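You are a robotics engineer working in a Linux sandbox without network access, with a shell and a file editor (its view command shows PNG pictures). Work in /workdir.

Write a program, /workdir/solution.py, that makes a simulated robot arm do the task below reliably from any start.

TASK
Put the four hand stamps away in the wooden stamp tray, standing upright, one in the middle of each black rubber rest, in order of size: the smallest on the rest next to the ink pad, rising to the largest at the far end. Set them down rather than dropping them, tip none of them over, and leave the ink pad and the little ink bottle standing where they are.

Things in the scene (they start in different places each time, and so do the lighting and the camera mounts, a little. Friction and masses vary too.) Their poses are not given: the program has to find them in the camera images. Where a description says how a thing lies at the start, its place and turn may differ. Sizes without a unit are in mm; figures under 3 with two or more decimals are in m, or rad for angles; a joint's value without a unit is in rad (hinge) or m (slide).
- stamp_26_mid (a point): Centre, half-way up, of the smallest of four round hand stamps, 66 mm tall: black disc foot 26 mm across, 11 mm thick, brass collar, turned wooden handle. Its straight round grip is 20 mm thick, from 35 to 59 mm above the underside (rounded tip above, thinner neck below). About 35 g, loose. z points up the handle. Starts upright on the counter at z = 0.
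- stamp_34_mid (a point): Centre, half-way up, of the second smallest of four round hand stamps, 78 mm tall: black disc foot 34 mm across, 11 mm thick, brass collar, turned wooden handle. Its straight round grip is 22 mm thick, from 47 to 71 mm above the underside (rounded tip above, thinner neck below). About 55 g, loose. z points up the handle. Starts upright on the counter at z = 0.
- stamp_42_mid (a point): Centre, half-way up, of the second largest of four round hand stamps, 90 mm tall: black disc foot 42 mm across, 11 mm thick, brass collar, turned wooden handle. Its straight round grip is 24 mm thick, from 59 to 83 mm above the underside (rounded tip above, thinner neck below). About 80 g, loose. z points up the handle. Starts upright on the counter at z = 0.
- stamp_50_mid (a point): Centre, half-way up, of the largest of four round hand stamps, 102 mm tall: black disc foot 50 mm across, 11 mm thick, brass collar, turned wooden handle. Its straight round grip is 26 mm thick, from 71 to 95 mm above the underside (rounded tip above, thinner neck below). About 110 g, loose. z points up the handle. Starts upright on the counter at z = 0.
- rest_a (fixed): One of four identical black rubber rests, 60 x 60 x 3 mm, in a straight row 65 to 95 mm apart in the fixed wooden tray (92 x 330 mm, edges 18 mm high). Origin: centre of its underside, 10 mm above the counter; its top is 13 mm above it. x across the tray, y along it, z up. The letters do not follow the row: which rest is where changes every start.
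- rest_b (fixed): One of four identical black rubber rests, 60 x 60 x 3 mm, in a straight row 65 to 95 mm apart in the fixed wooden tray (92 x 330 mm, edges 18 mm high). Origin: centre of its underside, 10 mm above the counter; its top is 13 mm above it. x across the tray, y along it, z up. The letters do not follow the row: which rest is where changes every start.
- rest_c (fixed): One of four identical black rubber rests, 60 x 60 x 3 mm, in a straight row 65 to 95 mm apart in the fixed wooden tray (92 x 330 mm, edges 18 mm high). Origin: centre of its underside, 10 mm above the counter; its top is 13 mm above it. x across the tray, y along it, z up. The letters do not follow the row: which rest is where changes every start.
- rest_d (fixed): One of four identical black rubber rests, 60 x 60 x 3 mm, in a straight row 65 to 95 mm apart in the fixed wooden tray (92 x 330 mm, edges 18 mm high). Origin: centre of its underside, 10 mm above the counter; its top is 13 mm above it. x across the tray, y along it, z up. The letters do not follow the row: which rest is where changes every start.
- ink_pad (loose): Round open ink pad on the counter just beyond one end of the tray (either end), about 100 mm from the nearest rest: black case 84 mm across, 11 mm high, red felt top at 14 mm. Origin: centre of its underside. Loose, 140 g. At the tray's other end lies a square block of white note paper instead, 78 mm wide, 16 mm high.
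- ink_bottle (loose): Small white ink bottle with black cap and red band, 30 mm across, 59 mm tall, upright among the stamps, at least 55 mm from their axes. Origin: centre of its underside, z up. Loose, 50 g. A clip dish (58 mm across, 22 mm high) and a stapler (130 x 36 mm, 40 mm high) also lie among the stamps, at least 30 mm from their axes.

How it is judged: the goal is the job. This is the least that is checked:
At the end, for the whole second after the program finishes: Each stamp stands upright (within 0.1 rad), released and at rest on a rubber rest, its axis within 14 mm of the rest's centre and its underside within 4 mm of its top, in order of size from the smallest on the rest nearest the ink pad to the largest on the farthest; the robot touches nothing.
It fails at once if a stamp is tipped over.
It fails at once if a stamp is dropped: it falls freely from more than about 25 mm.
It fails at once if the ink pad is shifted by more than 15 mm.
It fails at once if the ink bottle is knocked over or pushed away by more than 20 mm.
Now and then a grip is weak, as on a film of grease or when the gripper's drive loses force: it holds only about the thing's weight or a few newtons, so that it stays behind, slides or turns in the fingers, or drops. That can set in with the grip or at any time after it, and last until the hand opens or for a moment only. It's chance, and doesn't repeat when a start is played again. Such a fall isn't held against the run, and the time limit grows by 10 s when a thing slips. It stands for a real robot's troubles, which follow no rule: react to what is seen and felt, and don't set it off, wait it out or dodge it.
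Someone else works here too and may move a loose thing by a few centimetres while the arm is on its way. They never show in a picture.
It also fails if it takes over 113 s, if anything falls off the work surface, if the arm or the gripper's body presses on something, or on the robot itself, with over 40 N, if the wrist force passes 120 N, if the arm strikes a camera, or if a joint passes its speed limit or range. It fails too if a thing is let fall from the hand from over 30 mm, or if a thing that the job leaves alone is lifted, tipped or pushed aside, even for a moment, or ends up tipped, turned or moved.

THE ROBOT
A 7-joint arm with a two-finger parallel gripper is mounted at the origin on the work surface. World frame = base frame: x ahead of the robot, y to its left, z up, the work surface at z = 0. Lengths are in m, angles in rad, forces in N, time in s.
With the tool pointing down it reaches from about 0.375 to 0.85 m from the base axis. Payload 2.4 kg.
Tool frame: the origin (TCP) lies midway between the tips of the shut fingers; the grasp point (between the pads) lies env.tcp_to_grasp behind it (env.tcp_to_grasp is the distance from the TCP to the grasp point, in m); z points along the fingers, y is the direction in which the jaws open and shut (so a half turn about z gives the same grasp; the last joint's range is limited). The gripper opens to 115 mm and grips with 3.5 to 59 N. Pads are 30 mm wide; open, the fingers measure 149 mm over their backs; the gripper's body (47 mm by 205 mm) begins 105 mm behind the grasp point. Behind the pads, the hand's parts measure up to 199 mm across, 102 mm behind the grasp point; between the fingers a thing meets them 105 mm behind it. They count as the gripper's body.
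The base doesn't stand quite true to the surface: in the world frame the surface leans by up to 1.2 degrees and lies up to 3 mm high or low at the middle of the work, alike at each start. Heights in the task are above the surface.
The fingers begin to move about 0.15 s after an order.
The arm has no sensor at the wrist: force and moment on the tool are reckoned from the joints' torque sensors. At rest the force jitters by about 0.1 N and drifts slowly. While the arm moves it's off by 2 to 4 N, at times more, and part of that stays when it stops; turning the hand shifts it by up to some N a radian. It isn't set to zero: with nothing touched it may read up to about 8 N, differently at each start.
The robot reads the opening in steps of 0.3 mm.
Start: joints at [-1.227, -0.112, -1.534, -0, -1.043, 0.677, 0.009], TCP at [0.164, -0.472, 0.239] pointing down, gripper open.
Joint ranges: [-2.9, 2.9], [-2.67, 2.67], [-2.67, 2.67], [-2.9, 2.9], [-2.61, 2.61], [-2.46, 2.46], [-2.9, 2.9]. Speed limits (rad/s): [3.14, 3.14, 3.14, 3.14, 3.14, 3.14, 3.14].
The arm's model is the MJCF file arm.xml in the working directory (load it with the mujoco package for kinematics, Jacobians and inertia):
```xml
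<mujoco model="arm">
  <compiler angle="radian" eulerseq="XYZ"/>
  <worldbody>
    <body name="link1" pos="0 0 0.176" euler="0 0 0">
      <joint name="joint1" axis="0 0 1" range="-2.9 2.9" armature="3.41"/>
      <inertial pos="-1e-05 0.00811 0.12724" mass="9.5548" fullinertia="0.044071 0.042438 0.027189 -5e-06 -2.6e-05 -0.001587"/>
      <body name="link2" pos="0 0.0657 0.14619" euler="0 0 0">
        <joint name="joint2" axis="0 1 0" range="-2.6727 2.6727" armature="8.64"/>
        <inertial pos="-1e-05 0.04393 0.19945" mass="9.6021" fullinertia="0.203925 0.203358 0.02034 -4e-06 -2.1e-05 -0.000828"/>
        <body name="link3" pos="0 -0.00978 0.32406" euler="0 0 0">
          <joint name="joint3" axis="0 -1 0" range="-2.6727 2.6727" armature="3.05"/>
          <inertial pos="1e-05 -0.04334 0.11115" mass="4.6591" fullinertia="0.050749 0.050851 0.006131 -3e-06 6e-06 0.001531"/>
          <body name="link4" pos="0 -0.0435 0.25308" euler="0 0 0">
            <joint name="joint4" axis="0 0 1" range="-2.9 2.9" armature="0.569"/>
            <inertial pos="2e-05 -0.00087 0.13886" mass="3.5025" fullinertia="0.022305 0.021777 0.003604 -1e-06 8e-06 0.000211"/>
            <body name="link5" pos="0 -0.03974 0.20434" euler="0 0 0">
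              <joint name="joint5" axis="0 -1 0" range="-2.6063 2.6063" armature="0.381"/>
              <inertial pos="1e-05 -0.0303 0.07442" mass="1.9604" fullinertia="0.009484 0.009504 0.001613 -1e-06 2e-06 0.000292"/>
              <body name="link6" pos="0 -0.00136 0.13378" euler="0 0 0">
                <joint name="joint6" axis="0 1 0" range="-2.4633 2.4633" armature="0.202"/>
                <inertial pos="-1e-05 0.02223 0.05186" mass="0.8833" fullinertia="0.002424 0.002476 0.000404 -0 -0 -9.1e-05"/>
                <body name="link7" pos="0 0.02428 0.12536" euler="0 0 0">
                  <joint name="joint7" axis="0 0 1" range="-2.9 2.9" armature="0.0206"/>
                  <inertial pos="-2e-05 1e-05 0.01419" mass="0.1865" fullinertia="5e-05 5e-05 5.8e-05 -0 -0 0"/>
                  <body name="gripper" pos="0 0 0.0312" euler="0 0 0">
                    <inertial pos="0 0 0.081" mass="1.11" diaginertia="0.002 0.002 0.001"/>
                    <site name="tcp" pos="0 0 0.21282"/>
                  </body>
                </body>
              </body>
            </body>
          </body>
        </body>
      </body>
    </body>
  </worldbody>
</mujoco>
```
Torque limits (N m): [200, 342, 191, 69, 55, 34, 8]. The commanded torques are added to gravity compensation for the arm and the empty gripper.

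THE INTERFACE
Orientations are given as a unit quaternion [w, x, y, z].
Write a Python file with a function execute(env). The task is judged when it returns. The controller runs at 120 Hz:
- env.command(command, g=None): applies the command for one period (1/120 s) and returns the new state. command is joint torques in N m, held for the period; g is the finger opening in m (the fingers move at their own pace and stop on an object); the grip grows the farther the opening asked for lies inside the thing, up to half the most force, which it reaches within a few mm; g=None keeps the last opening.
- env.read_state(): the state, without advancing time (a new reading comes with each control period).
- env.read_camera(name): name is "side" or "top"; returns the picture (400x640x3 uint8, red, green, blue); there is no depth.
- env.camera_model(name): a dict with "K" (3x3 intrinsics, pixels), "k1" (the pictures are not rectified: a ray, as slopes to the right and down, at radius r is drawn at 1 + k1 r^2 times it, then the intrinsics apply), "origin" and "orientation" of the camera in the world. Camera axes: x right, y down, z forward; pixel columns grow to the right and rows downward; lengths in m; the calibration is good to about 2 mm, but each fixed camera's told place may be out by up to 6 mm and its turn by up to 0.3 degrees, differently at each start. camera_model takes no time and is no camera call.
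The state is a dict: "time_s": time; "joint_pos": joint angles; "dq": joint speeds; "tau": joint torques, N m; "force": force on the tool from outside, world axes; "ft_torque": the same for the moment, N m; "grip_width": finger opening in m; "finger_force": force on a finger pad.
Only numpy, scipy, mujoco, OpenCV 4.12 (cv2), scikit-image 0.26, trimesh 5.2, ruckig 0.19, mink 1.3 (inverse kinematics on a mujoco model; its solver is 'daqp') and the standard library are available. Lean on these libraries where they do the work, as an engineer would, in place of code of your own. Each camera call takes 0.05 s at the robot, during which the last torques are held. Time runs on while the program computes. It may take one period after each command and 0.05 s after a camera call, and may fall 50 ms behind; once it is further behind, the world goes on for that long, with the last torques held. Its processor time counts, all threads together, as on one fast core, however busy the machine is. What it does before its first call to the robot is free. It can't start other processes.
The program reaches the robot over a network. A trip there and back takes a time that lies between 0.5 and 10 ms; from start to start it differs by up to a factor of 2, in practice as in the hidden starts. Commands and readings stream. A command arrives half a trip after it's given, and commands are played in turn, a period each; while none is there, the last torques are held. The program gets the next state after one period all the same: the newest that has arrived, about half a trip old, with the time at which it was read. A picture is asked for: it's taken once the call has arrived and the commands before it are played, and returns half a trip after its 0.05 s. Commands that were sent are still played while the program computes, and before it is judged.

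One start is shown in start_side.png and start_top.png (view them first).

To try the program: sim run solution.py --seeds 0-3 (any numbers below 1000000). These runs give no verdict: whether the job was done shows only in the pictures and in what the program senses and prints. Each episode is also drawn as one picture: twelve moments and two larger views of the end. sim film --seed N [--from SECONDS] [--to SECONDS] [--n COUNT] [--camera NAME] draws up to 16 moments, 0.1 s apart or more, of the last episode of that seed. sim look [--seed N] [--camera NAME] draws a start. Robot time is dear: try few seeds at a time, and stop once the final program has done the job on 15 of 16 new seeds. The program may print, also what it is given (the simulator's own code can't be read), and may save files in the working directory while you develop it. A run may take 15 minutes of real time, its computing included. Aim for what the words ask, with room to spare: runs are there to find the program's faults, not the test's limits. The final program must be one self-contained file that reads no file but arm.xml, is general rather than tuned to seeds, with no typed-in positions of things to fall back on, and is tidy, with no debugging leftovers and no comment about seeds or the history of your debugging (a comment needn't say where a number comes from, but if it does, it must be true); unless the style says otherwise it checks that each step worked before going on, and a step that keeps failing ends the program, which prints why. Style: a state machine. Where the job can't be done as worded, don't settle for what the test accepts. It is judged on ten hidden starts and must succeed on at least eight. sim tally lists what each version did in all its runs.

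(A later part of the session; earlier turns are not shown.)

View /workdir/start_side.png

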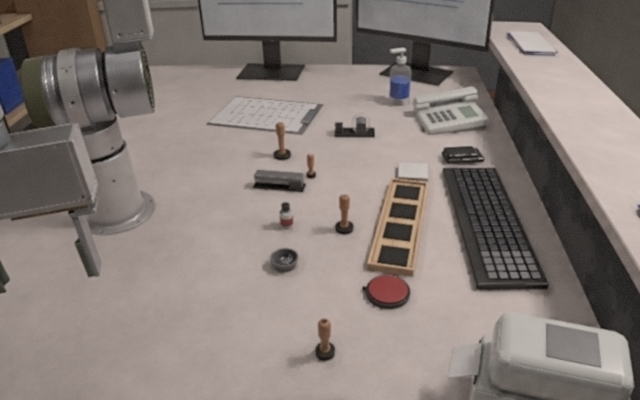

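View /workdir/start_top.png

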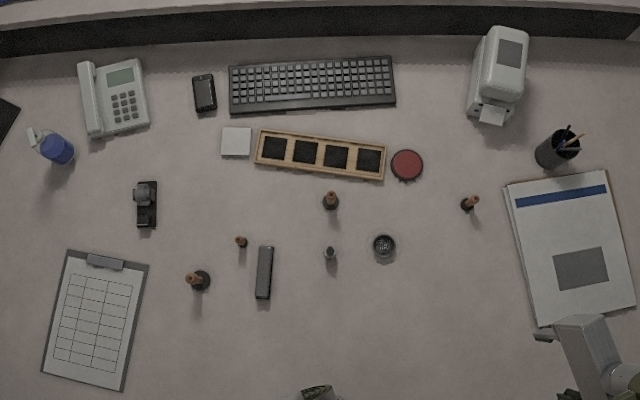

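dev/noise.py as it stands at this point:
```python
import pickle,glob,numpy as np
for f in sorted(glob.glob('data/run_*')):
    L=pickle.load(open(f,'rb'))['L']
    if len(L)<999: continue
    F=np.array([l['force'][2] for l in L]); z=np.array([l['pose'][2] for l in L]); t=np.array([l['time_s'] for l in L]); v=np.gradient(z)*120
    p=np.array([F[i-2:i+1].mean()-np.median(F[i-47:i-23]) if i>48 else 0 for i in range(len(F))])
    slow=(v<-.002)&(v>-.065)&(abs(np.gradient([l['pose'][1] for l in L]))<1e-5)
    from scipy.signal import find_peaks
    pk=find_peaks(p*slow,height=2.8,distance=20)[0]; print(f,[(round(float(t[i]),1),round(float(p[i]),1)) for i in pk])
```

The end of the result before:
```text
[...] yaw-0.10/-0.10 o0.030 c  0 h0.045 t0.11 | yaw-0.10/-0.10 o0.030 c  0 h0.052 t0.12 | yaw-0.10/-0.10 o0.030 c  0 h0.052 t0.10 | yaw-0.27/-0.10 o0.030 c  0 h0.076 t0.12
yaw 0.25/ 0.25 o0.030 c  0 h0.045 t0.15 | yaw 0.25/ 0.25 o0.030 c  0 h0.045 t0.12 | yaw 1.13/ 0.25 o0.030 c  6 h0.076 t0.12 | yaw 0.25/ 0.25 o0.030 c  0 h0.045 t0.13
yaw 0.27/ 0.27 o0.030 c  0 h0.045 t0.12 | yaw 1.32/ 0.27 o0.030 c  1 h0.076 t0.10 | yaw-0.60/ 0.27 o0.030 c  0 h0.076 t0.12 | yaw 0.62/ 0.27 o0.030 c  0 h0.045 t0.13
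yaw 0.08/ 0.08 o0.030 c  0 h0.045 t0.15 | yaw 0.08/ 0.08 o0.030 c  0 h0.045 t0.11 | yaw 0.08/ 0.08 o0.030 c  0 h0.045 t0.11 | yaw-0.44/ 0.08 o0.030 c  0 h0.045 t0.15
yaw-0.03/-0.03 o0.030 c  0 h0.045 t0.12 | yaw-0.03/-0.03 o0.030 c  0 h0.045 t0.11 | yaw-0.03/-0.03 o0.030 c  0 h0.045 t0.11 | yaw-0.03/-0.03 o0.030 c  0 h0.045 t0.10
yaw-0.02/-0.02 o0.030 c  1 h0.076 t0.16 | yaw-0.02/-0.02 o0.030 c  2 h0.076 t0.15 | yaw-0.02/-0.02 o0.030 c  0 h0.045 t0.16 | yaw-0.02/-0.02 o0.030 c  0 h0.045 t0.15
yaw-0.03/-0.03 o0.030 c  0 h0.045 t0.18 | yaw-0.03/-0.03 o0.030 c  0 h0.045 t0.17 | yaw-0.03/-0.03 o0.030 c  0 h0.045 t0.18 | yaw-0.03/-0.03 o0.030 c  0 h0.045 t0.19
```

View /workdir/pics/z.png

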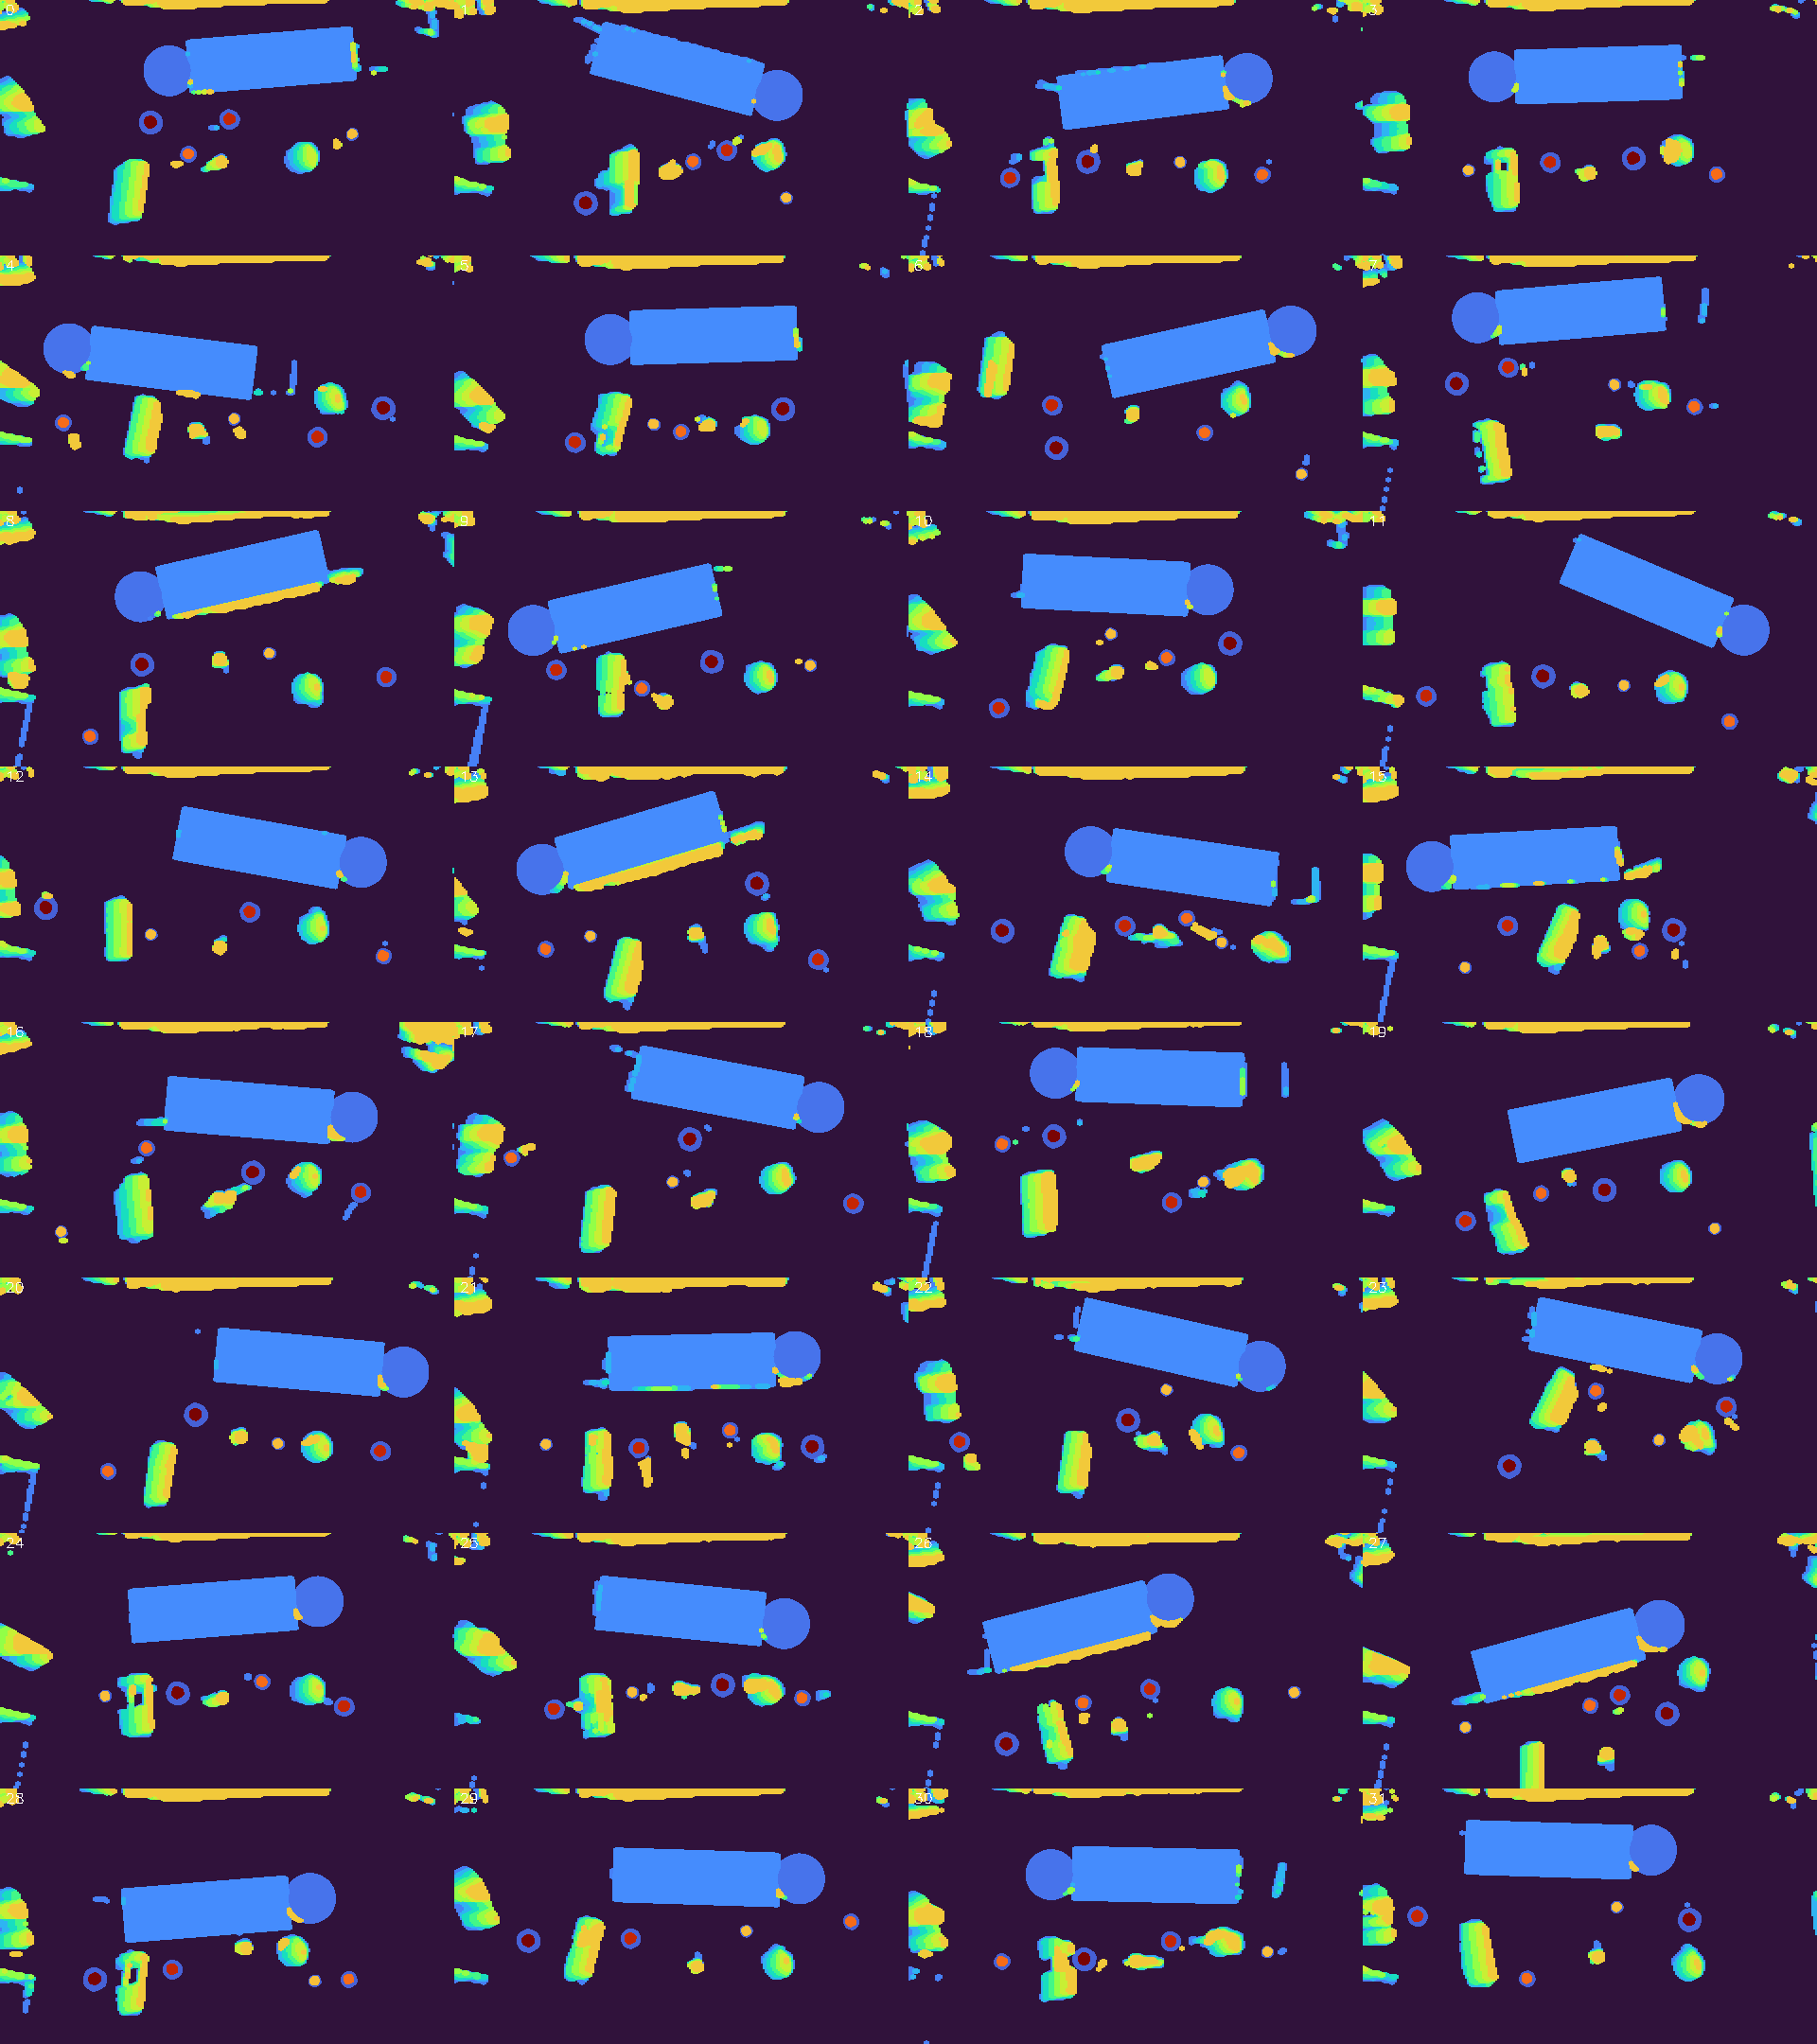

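```bash
cd /workdir; python - <<'E'
import pickle,numpy as np,glob,collections
W=collections.defaultdict(list)
for f in sorted(glob.glob('data/run_*')):
    L=pickle.load(open(f,'rb'))['L']
    for i in range(1,len(L)-30):
        if L[i]['g']<.0141 and L[i]['g']==L[i+1]['g']!=L[i-1]['g'] and L[i]['g']>.007:
            l=L[i+23]; W[round(L[i]['g']*1e3+12),abs(l['pose'][4])>.1].append((round(l['grip_width']*1e3,1),round(l['finger_force'])))
for k in sorted(W): print(k,dict(collections.Counter(W[k])))
E
sed -n '/^class Job/,$p' solution.py
```

```text
(20, np.False_) {(19.2, 29): 3, (19.5, 29): 5, (19.5, 28): 1, (18.9, 0): 1, (20.2, 27): 1}
(20, np.True_) {(18.9, 29): 1, (18.5, 29): 1, (18.9, 0): 1}
(22, np.False_) {(21.6, 29): 9, (21.2, 29): 6, (20.9, 0): 4, (21.6, 0): 1, (22.2, 27): 1, (21.6, 22): 1}
(22, np.True_) {(21.2, 29): 2, (11.1, 2): 1, (19.2, 29): 3, (21.6, 29): 1}
(24, np.False_) {(23.6, 29): 8, (23.6, 22): 1, (23.3, 29): 6, (23.6, 0): 2, (23.9, 28): 1}
(24, np.True_) {(23.6, 29): 1}
(26, np.False_) {(25.6, 29): 6, (25.3, 29): 10, (25.3, 0): 2, (25.6, 0): 1, (26.3, 28): 1, (25.6, 22): 1}
(26, np.True_) {(25.3, 29): 1, (25.6, 29): 1}
class Job:
    TIME_LIMIT = 113.0
    CYCLE_TIME = 16.0
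    MAX_TRIES = 6
    WELL_PLACED, ACCEPTABLE = 0.005, 0.010
    UPRIGHT, FALLEN = 0.07, 0.25
    TRAVEL_HEIGHT = 0.18
    SQUEEZE = 0.012  # how far inside the grip the fingers are sent
    TOUCH_FORCE, FIRM_GRIP = 5.0, 10.0

    def __init__(self, env):
        self.env = env
        self.arm = Arm(env)
        self.scene = Scene([env.camera_model("top"), env.camera_model("side")])
        self.park = self.arm.pose.copy()
        self.tries = dict.fromkeys(SIZES, 0)
        self.bad_picks = []  # grasps that did not work
        self.plan = self.picked_at = self.held_width = None

    def run(self):
        steps = {State.SURVEY: self.survey, State.APPROACH: self.approach, State.GRASP: self.grasp,
                 State.CARRY: self.carry, State.SET_DOWN: self.set_down, State.RESCUE: self.rescue,
                 State.RETREAT: self.retreat}
        state = State.SURVEY
        try:
            while state is not State.DONE:
                state = steps[state]()
        except Failure as failure:
            self.say(f"giving up in {state.name}: {failure}")
        self.arm.rest(0.1)

    def say(self, text):
        print(f"{self.arm.state['time_s']:5.1f} s  {text}")

    def look(self, *names):
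        self.arm.rest(0.05)
        for name in names:
            getattr(self.scene, name).take(self.env.read_camera(name))

    # -- states

    def survey(self):
        """With the arm parked out of sight, find everything and decide what is next."""
        for _ in range(3):
            self.look("top", "side")
            if self.scene.survey():
                break
            self.arm.rest(0.5)
        else:
            raise Failure("cannot find the " + ", ".join(s.name for s in SIZES if s not in self.scene.stamps))
        self.arm.rest(0)

        time_left = self.TIME_LIMIT - self.arm.state["time_s"]
        todo = [size for size in reversed(SIZES) if not self.is_placed(size, self.ACCEPTABLE)]
        if not todo and time_left > 1.5 * self.CYCLE_TIME:
            todo = [size for size in SIZES if not self.is_placed(size, self.WELL_PLACED) and self.tries[size] < 3]
        if not todo:
            self.say("done; off centre by " + ", ".join(f"{1000 * self.miss(size):.1f}" for size in SIZES) + " mm")
            return State.DONE
        for size in todo:
            if self.tries[size] < self.MAX_TRIES:
                stamp = self.scene.stamps[size]
                self.plan = self.plan_righting(stamp) if stamp.tilt > self.FALLEN else self.plan_placing(stamp)
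                if self.plan:
                    self.tries[size] += 1
                    return State.APPROACH
        raise Failure("; ".join(f"the {size.name} is not in place after {self.tries[size]} tries"
                                + (" and no way to move it was found" if self.tries[size] < self.MAX_TRIES else "")
                                for size in todo))

    def approach(self):
        """Hover just over the stamp and make sure that nothing has been moved meanwhile."""
        stamp, pick = self.plan.stamp, self.plan.pick
        self.arm.opening = self.plan.opening
        self.arm.move(arc(self.arm.pose, self.overhead(pick)), 0.7, tolerance=0.003)
        if not self.arm.move_to(raised(pick, 0.055), 0.25, tolerance=0.002, guard=self.bumped):
            return self.abandon("bumped into something above the stamp")
        before = self.scene.side.picture
        self.look("side")
        if not self.scene.is_unmoved(stamp) or self.scene.has_changed(before):
            return self.abandon("something has been moved")
        return State.GRASP

    def grasp(self):
        """Go down round the handle and close. For a fallen stamp the fingertips feel for the ground."""
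        size, pick = self.plan.stamp.size, self.plan.pick
        fallen = self.plan.stamp.tilt > self.FALLEN
        if not self.arm.move_to(pick, 0.04 if fallen else 0.06, guard=self.fingers_touch):
            height = self.arm.position[2]
            if not fallen or height - pick[2] > 0.012:
                self.bad_picks.append(self.plan.pick)
                return self.abandon(f"touched something on the way down to the {size.name}")
            self.arm.move_to(raised(self.arm.pose, height + 0.001 - self.arm.pose[2]), 0.03)
        self.arm.set_fingers(size.grip - self.SQUEEZE, 0.06)
        self.picked_at, self.held_width = self.arm.pose.copy(), self.arm.width
        if abs(self.held_width - size.grip) > 0.0017:
            self.bad_picks.append(self.plan.pick)
            self.arm.set_fingers(self.plan.opening, 0.06)
            return self.lose(f"the fingers closed to {1000 * self.held_width:.1f} mm on the {size.name}")
        return State.CARRY

    def carry(self):
        """Lift and cross over. If the grip fails where there is room below, the stamp goes down there."""
        def trouble():
            return self.lost() or (self.weak() and (self.over_pick() or self.plan.free[cell_of(self.arm.pose[:2])]))

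        poses = self.plan.carry
        if (not trouble() and self.arm.move_to(poses[0], 0.15, acceleration=0.8, guard=trouble, tolerance=0.003)
                and self.arm.move(poses, 0.18, acceleration=0.6, guard=trouble)):
            return State.SET_DOWN
        return State.RESCUE

    def set_down(self):
        size, place = self.plan.stamp.size, self.plan.place
        felt = self.lower(place, 0.025, 0.012)
        if self.lost():
            return self.lose(f"the {size.name} slipped out of the fingers")
        position = self.arm.position
        self.arm.set_fingers(size.grip + 0.02, 0.05)
        if not felt:
            return self.lose(f"let go of the {size.name} at the height of its support, without feeling it")
        self.scene.stamps[size] = self.plan.result
        self.say(f"set down the {size.name}; touch at {1000 * (position[2] - place[2]):+.1f} mm")
        return State.RETREAT

    def rescue(self):
        """Put a stamp that is slipping back on its feet, so that it can be taken afresh."""
        size, back = self.plan.stamp.size, self.over_pick()
        if not self.lost():
            below = self.arm.pose.copy()
            below[2] = self.scene.standing(size, below[:2]).grip_point[2]
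            self.lower(self.picked_at if back else below, 0.05, 0.0 if back else 0.006)
        if self.lost():
            return self.lose(f"the {size.name} slipped out of the fingers")
        self.arm.set_fingers(self.plan.opening if back else size.grip + 0.018, 0.06)
        reason = f"the grip on the {size.name} was weak, so it was put down"
        if back and self.plan.stamp.tilt < self.UPRIGHT and self.tries[size] < self.MAX_TRIES:
            self.tries[size] += 1
            self.say(reason + "; gripping again")
            return State.GRASP
        return self.lose(reason)

    def retreat(self):
        if self.arm.opening < self.plan.stamp.size.grip:
            self.arm.set_fingers(self.plan.stamp.size.grip + 0.018, 0.1)
        self.arm.move_to(self.overhead(self.arm.pose), 0.3, tolerance=0.005)
        self.arm.move(arc(self.arm.pose, self.park), 0.7, tolerance=0.005)
        return State.SURVEY

    def lower(self, pose, speed, beyond):
        """Go down until the support is felt, which comes early if the stamp has slid in the fingers."""
        def stop():
            early = self.arm.pose[2] > pose[2] + 0.006  # letting go up here needs surer proof
            return self.arm.push() > self.TOUCH_FORCE * (2 if early else 1) or self.lost()

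        if self.arm.pose[2] - pose[2] > 0.04 and not self.arm.move_to(
                raised(pose, 0.03), 0.12, guard=lambda: self.bumped() or self.lost(), tolerance=0.002):
            return True
        return not self.arm.move_to(raised(pose, -beyond), speed, guard=stop)

    def lose(self, reason):
        """The stamp may be anywhere now, also on its side, so the next survey searches for it."""
        del self.scene.stamps[self.plan.stamp.size]
        return self.abandon(reason)

    def abandon(self, reason):
        self.say(reason + "; looking again")
        return State.RETREAT

    # -- checks

    def fingers_touch(self):
        return self.arm.push() > self.TOUCH_FORCE or self.arm.state["finger_force"] > 2.0

    def bumped(self):
        return self.arm.push() > 3 * self.TOUCH_FORCE

    def lost(self):
        return self.arm.width < self.plan.stamp.size.grip - 0.75 * self.SQUEEZE

    def weak(self):
        return self.arm.state["finger_force"] < self.FIRM_GRIP or self.arm.width < self.held_width - 0.002

    def over_pick(self):
        apart = np.abs(self.arm.pose - self.picked_at)
        return apart[:2].max() < 0.003 and apart[3:].max() < 0.05

    def rest_of(self, size):
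        return self.scene.rests[SIZES.index(size)]

    def miss(self, size):
        return np.linalg.norm(self.scene.stamps[size].base[:2] - self.rest_of(size))

    def is_placed(self, size, tolerance):
        return self.miss(size) < tolerance and self.scene.stamps[size].tilt < self.UPRIGHT

    # -- plans

    def overhead(self, pose):
        return raised(pose, max(self.TRAVEL_HEIGHT - pose[2], 0.001))

    def hand_at(self, pose, opening):
        return pose[:3] + hand_points(opening, self.env.tcp_to_grasp) @ tool_axes(*pose[3:]).T

    def pick_cost(self, clearance, pick, opening):
        """Nearness of the hand to obstacles, and a heavy price on repeating a grasp that failed."""
        repeats = sum(np.linalg.norm(pick[:2] - bad[:2]) < 0.005 and abs(np.sin(pick[3] - bad[3])) < 0.45
                      and abs(abs(pick[4]) - abs(bad[4])) < 0.1 for bad in self.bad_picks)
        return clearance.cost(self.hand_at(pick, opening)) + 1000 * repeats

    def way_to(self, pick):
        return [arc(self.arm.pose, self.overhead(pick)), line(self.overhead(pick), pick)]

    def can_follow(self, legs):
        joints = self.arm.target
        for poses in legs:
            path = self.arm.solve(poses, joints)
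            if path is None:
                return False
            joints = path[-1]
        return True

    def is_reachable(self, plan):
        return self.can_follow(self.way_to(plan.pick) + [line(plan.pick, plan.carry[0]), plan.carry,
                                                         line(plan.carry[-1], plan.place)])

    def plan_placing(self, stamp):
        """Take a standing stamp to its rest, with the jaws turned clear of its neighbours."""
        size, rest = stamp.size, self.rest_of(stamp.size)
        if any(np.linalg.norm(other.rings()[..., :2] - rest, axis=-1).min() < size.foot / 2 + 0.004
               for other in self.scene.others(size)):
            return None
        heights = self.scene.obstacles(size)
        clearance = Clearance(self.scene, heights)
        result = self.scene.standing(size, rest)
        across = np.arctan(-self.scene.along[0] / self.scene.along[1])
        options = []
        for turn in np.linspace(-np.pi / 2, np.pi / 2, 19):
            for slack, penalty in ((0.030, 0.0), (0.018, 6.0)):
                pick = np.r_[stamp.grip_point, across + turn, 0.0]
                cost = self.pick_cost(clearance, pick, size.grip + slack) + 2 * abs(turn) + penalty
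                options.append((cost, pick, size.grip + slack))
        route, height = plan_carry(heights, size, stamp.grip_point[:2], result.grip_point[:2])
        route = self.scene.point(route, height + size.height - GRIP_BELOW_TIP)
        free = ~(grow(heights > 0, (size.foot / 2 + 0.018) / CELL) | grow(heights > 0.03, 0.05 / CELL))
        for _, pick, opening in sorted(options, key=lambda option: option[0])[:6]:
            for flip in (0.0, np.pi):
                start, place = pick + [0, 0, 0, flip, 0], np.r_[result.grip_point, across + flip, 0.0]
                carry = np.c_[route, np.linspace(start[3:], place[3:], len(route))]
                plan = Plan(stamp, start, opening, place, result, carry, free)
                if self.is_reachable(plan):
                    return plan
        return None

    def plan_righting(self, stamp):
        """Stand a fallen stamp on a free spot: the hand takes it leaning one way and ends leaning the other."""
        size, scene = stamp.size, self.scene
        heights = scene.obstacles(size)
        clearance = Clearance(scene, heights)
        spots = GRID[::20, ::20].reshape(-1, 2)
        room = ndimage.distance_transform_edt(heights == 0)[cell_of(spots)] * CELL
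        handy = (np.abs(np.linalg.norm(spots, axis=1) - 0.5) < 0.1) & (np.abs(spots[:, 1]) < 0.35)
        spots = sorted(spots[handy & (room > 0.06)], key=lambda spot: np.linalg.norm(spot - stamp.base[:2]))[:10]

        picks = []
        for side, share, slide, slack in product((1, -1), (0.3, 0.45), (0.0, 0.008), (0.026, 0.014)):
            yaw = (np.arctan2(stamp.axis[1], stamp.axis[0]) + (side + 1) * np.pi / 2) % (2 * np.pi) - np.pi / 2
            pick, opening = np.r_[stamp.grip_point + slide * stamp.axis, yaw, share * side * stamp.tilt], size.grip + slack
            hand = self.hand_at(pick, opening)
            pick = raised(pick, max(0.0, np.max(REST_TOP * scene.in_tray(hand[:, :2]) - scene.height_of(hand))))
            cost = self.pick_cost(clearance, raised(pick, 0.006), opening) + 5 * (slide > 0) + 10 * (slack < 0.02)
            picks.append((cost, pick, opening, pick[4] - side * stamp.tilt))

        def wrist_radius(pose):
            return np.linalg.norm((pose[:3] - 0.35 * tool_axes(*pose[3:])[:, 2])[:2])

        for _, pick, opening, tilt in sorted(picks, key=lambda option: option[0]):
            if wrist_radius(pick) < 0.22 or not self.can_follow(self.way_to(pick)):
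                continue
            in_hand = (stamp.base - pick[:3]) @ tool_axes(*pick[3:])
            places = []
            for spot, turn in product(spots, np.linspace(-np.pi / 2, np.pi / 2, 7)):
                result, angles = scene.standing(size, spot), (pick[3] + turn, tilt)
                place = np.r_[result.base - tool_axes(*angles) @ in_hand, angles]
                if 0.4 < wrist_radius(place) < 0.75:
                    travel = abs(turn) + 10 * np.linalg.norm(spot - stamp.base[:2])
                    places.append((clearance.cost(self.hand_at(place, opening)) + travel, place, result))
            for cost, place, result in sorted(places, key=lambda option: option[0])[:6]:
                carry = line(self.overhead(pick), self.overhead(place))
                plan = Plan(stamp, pick, opening, place, result, raised(carry, 0.03), np.zeros(heights.shape, bool))
                if cost < Clearance.TOUCHING and self.is_reachable(plan):
                    return plan
        return None


def execute(env):
    Job(env).run()
```

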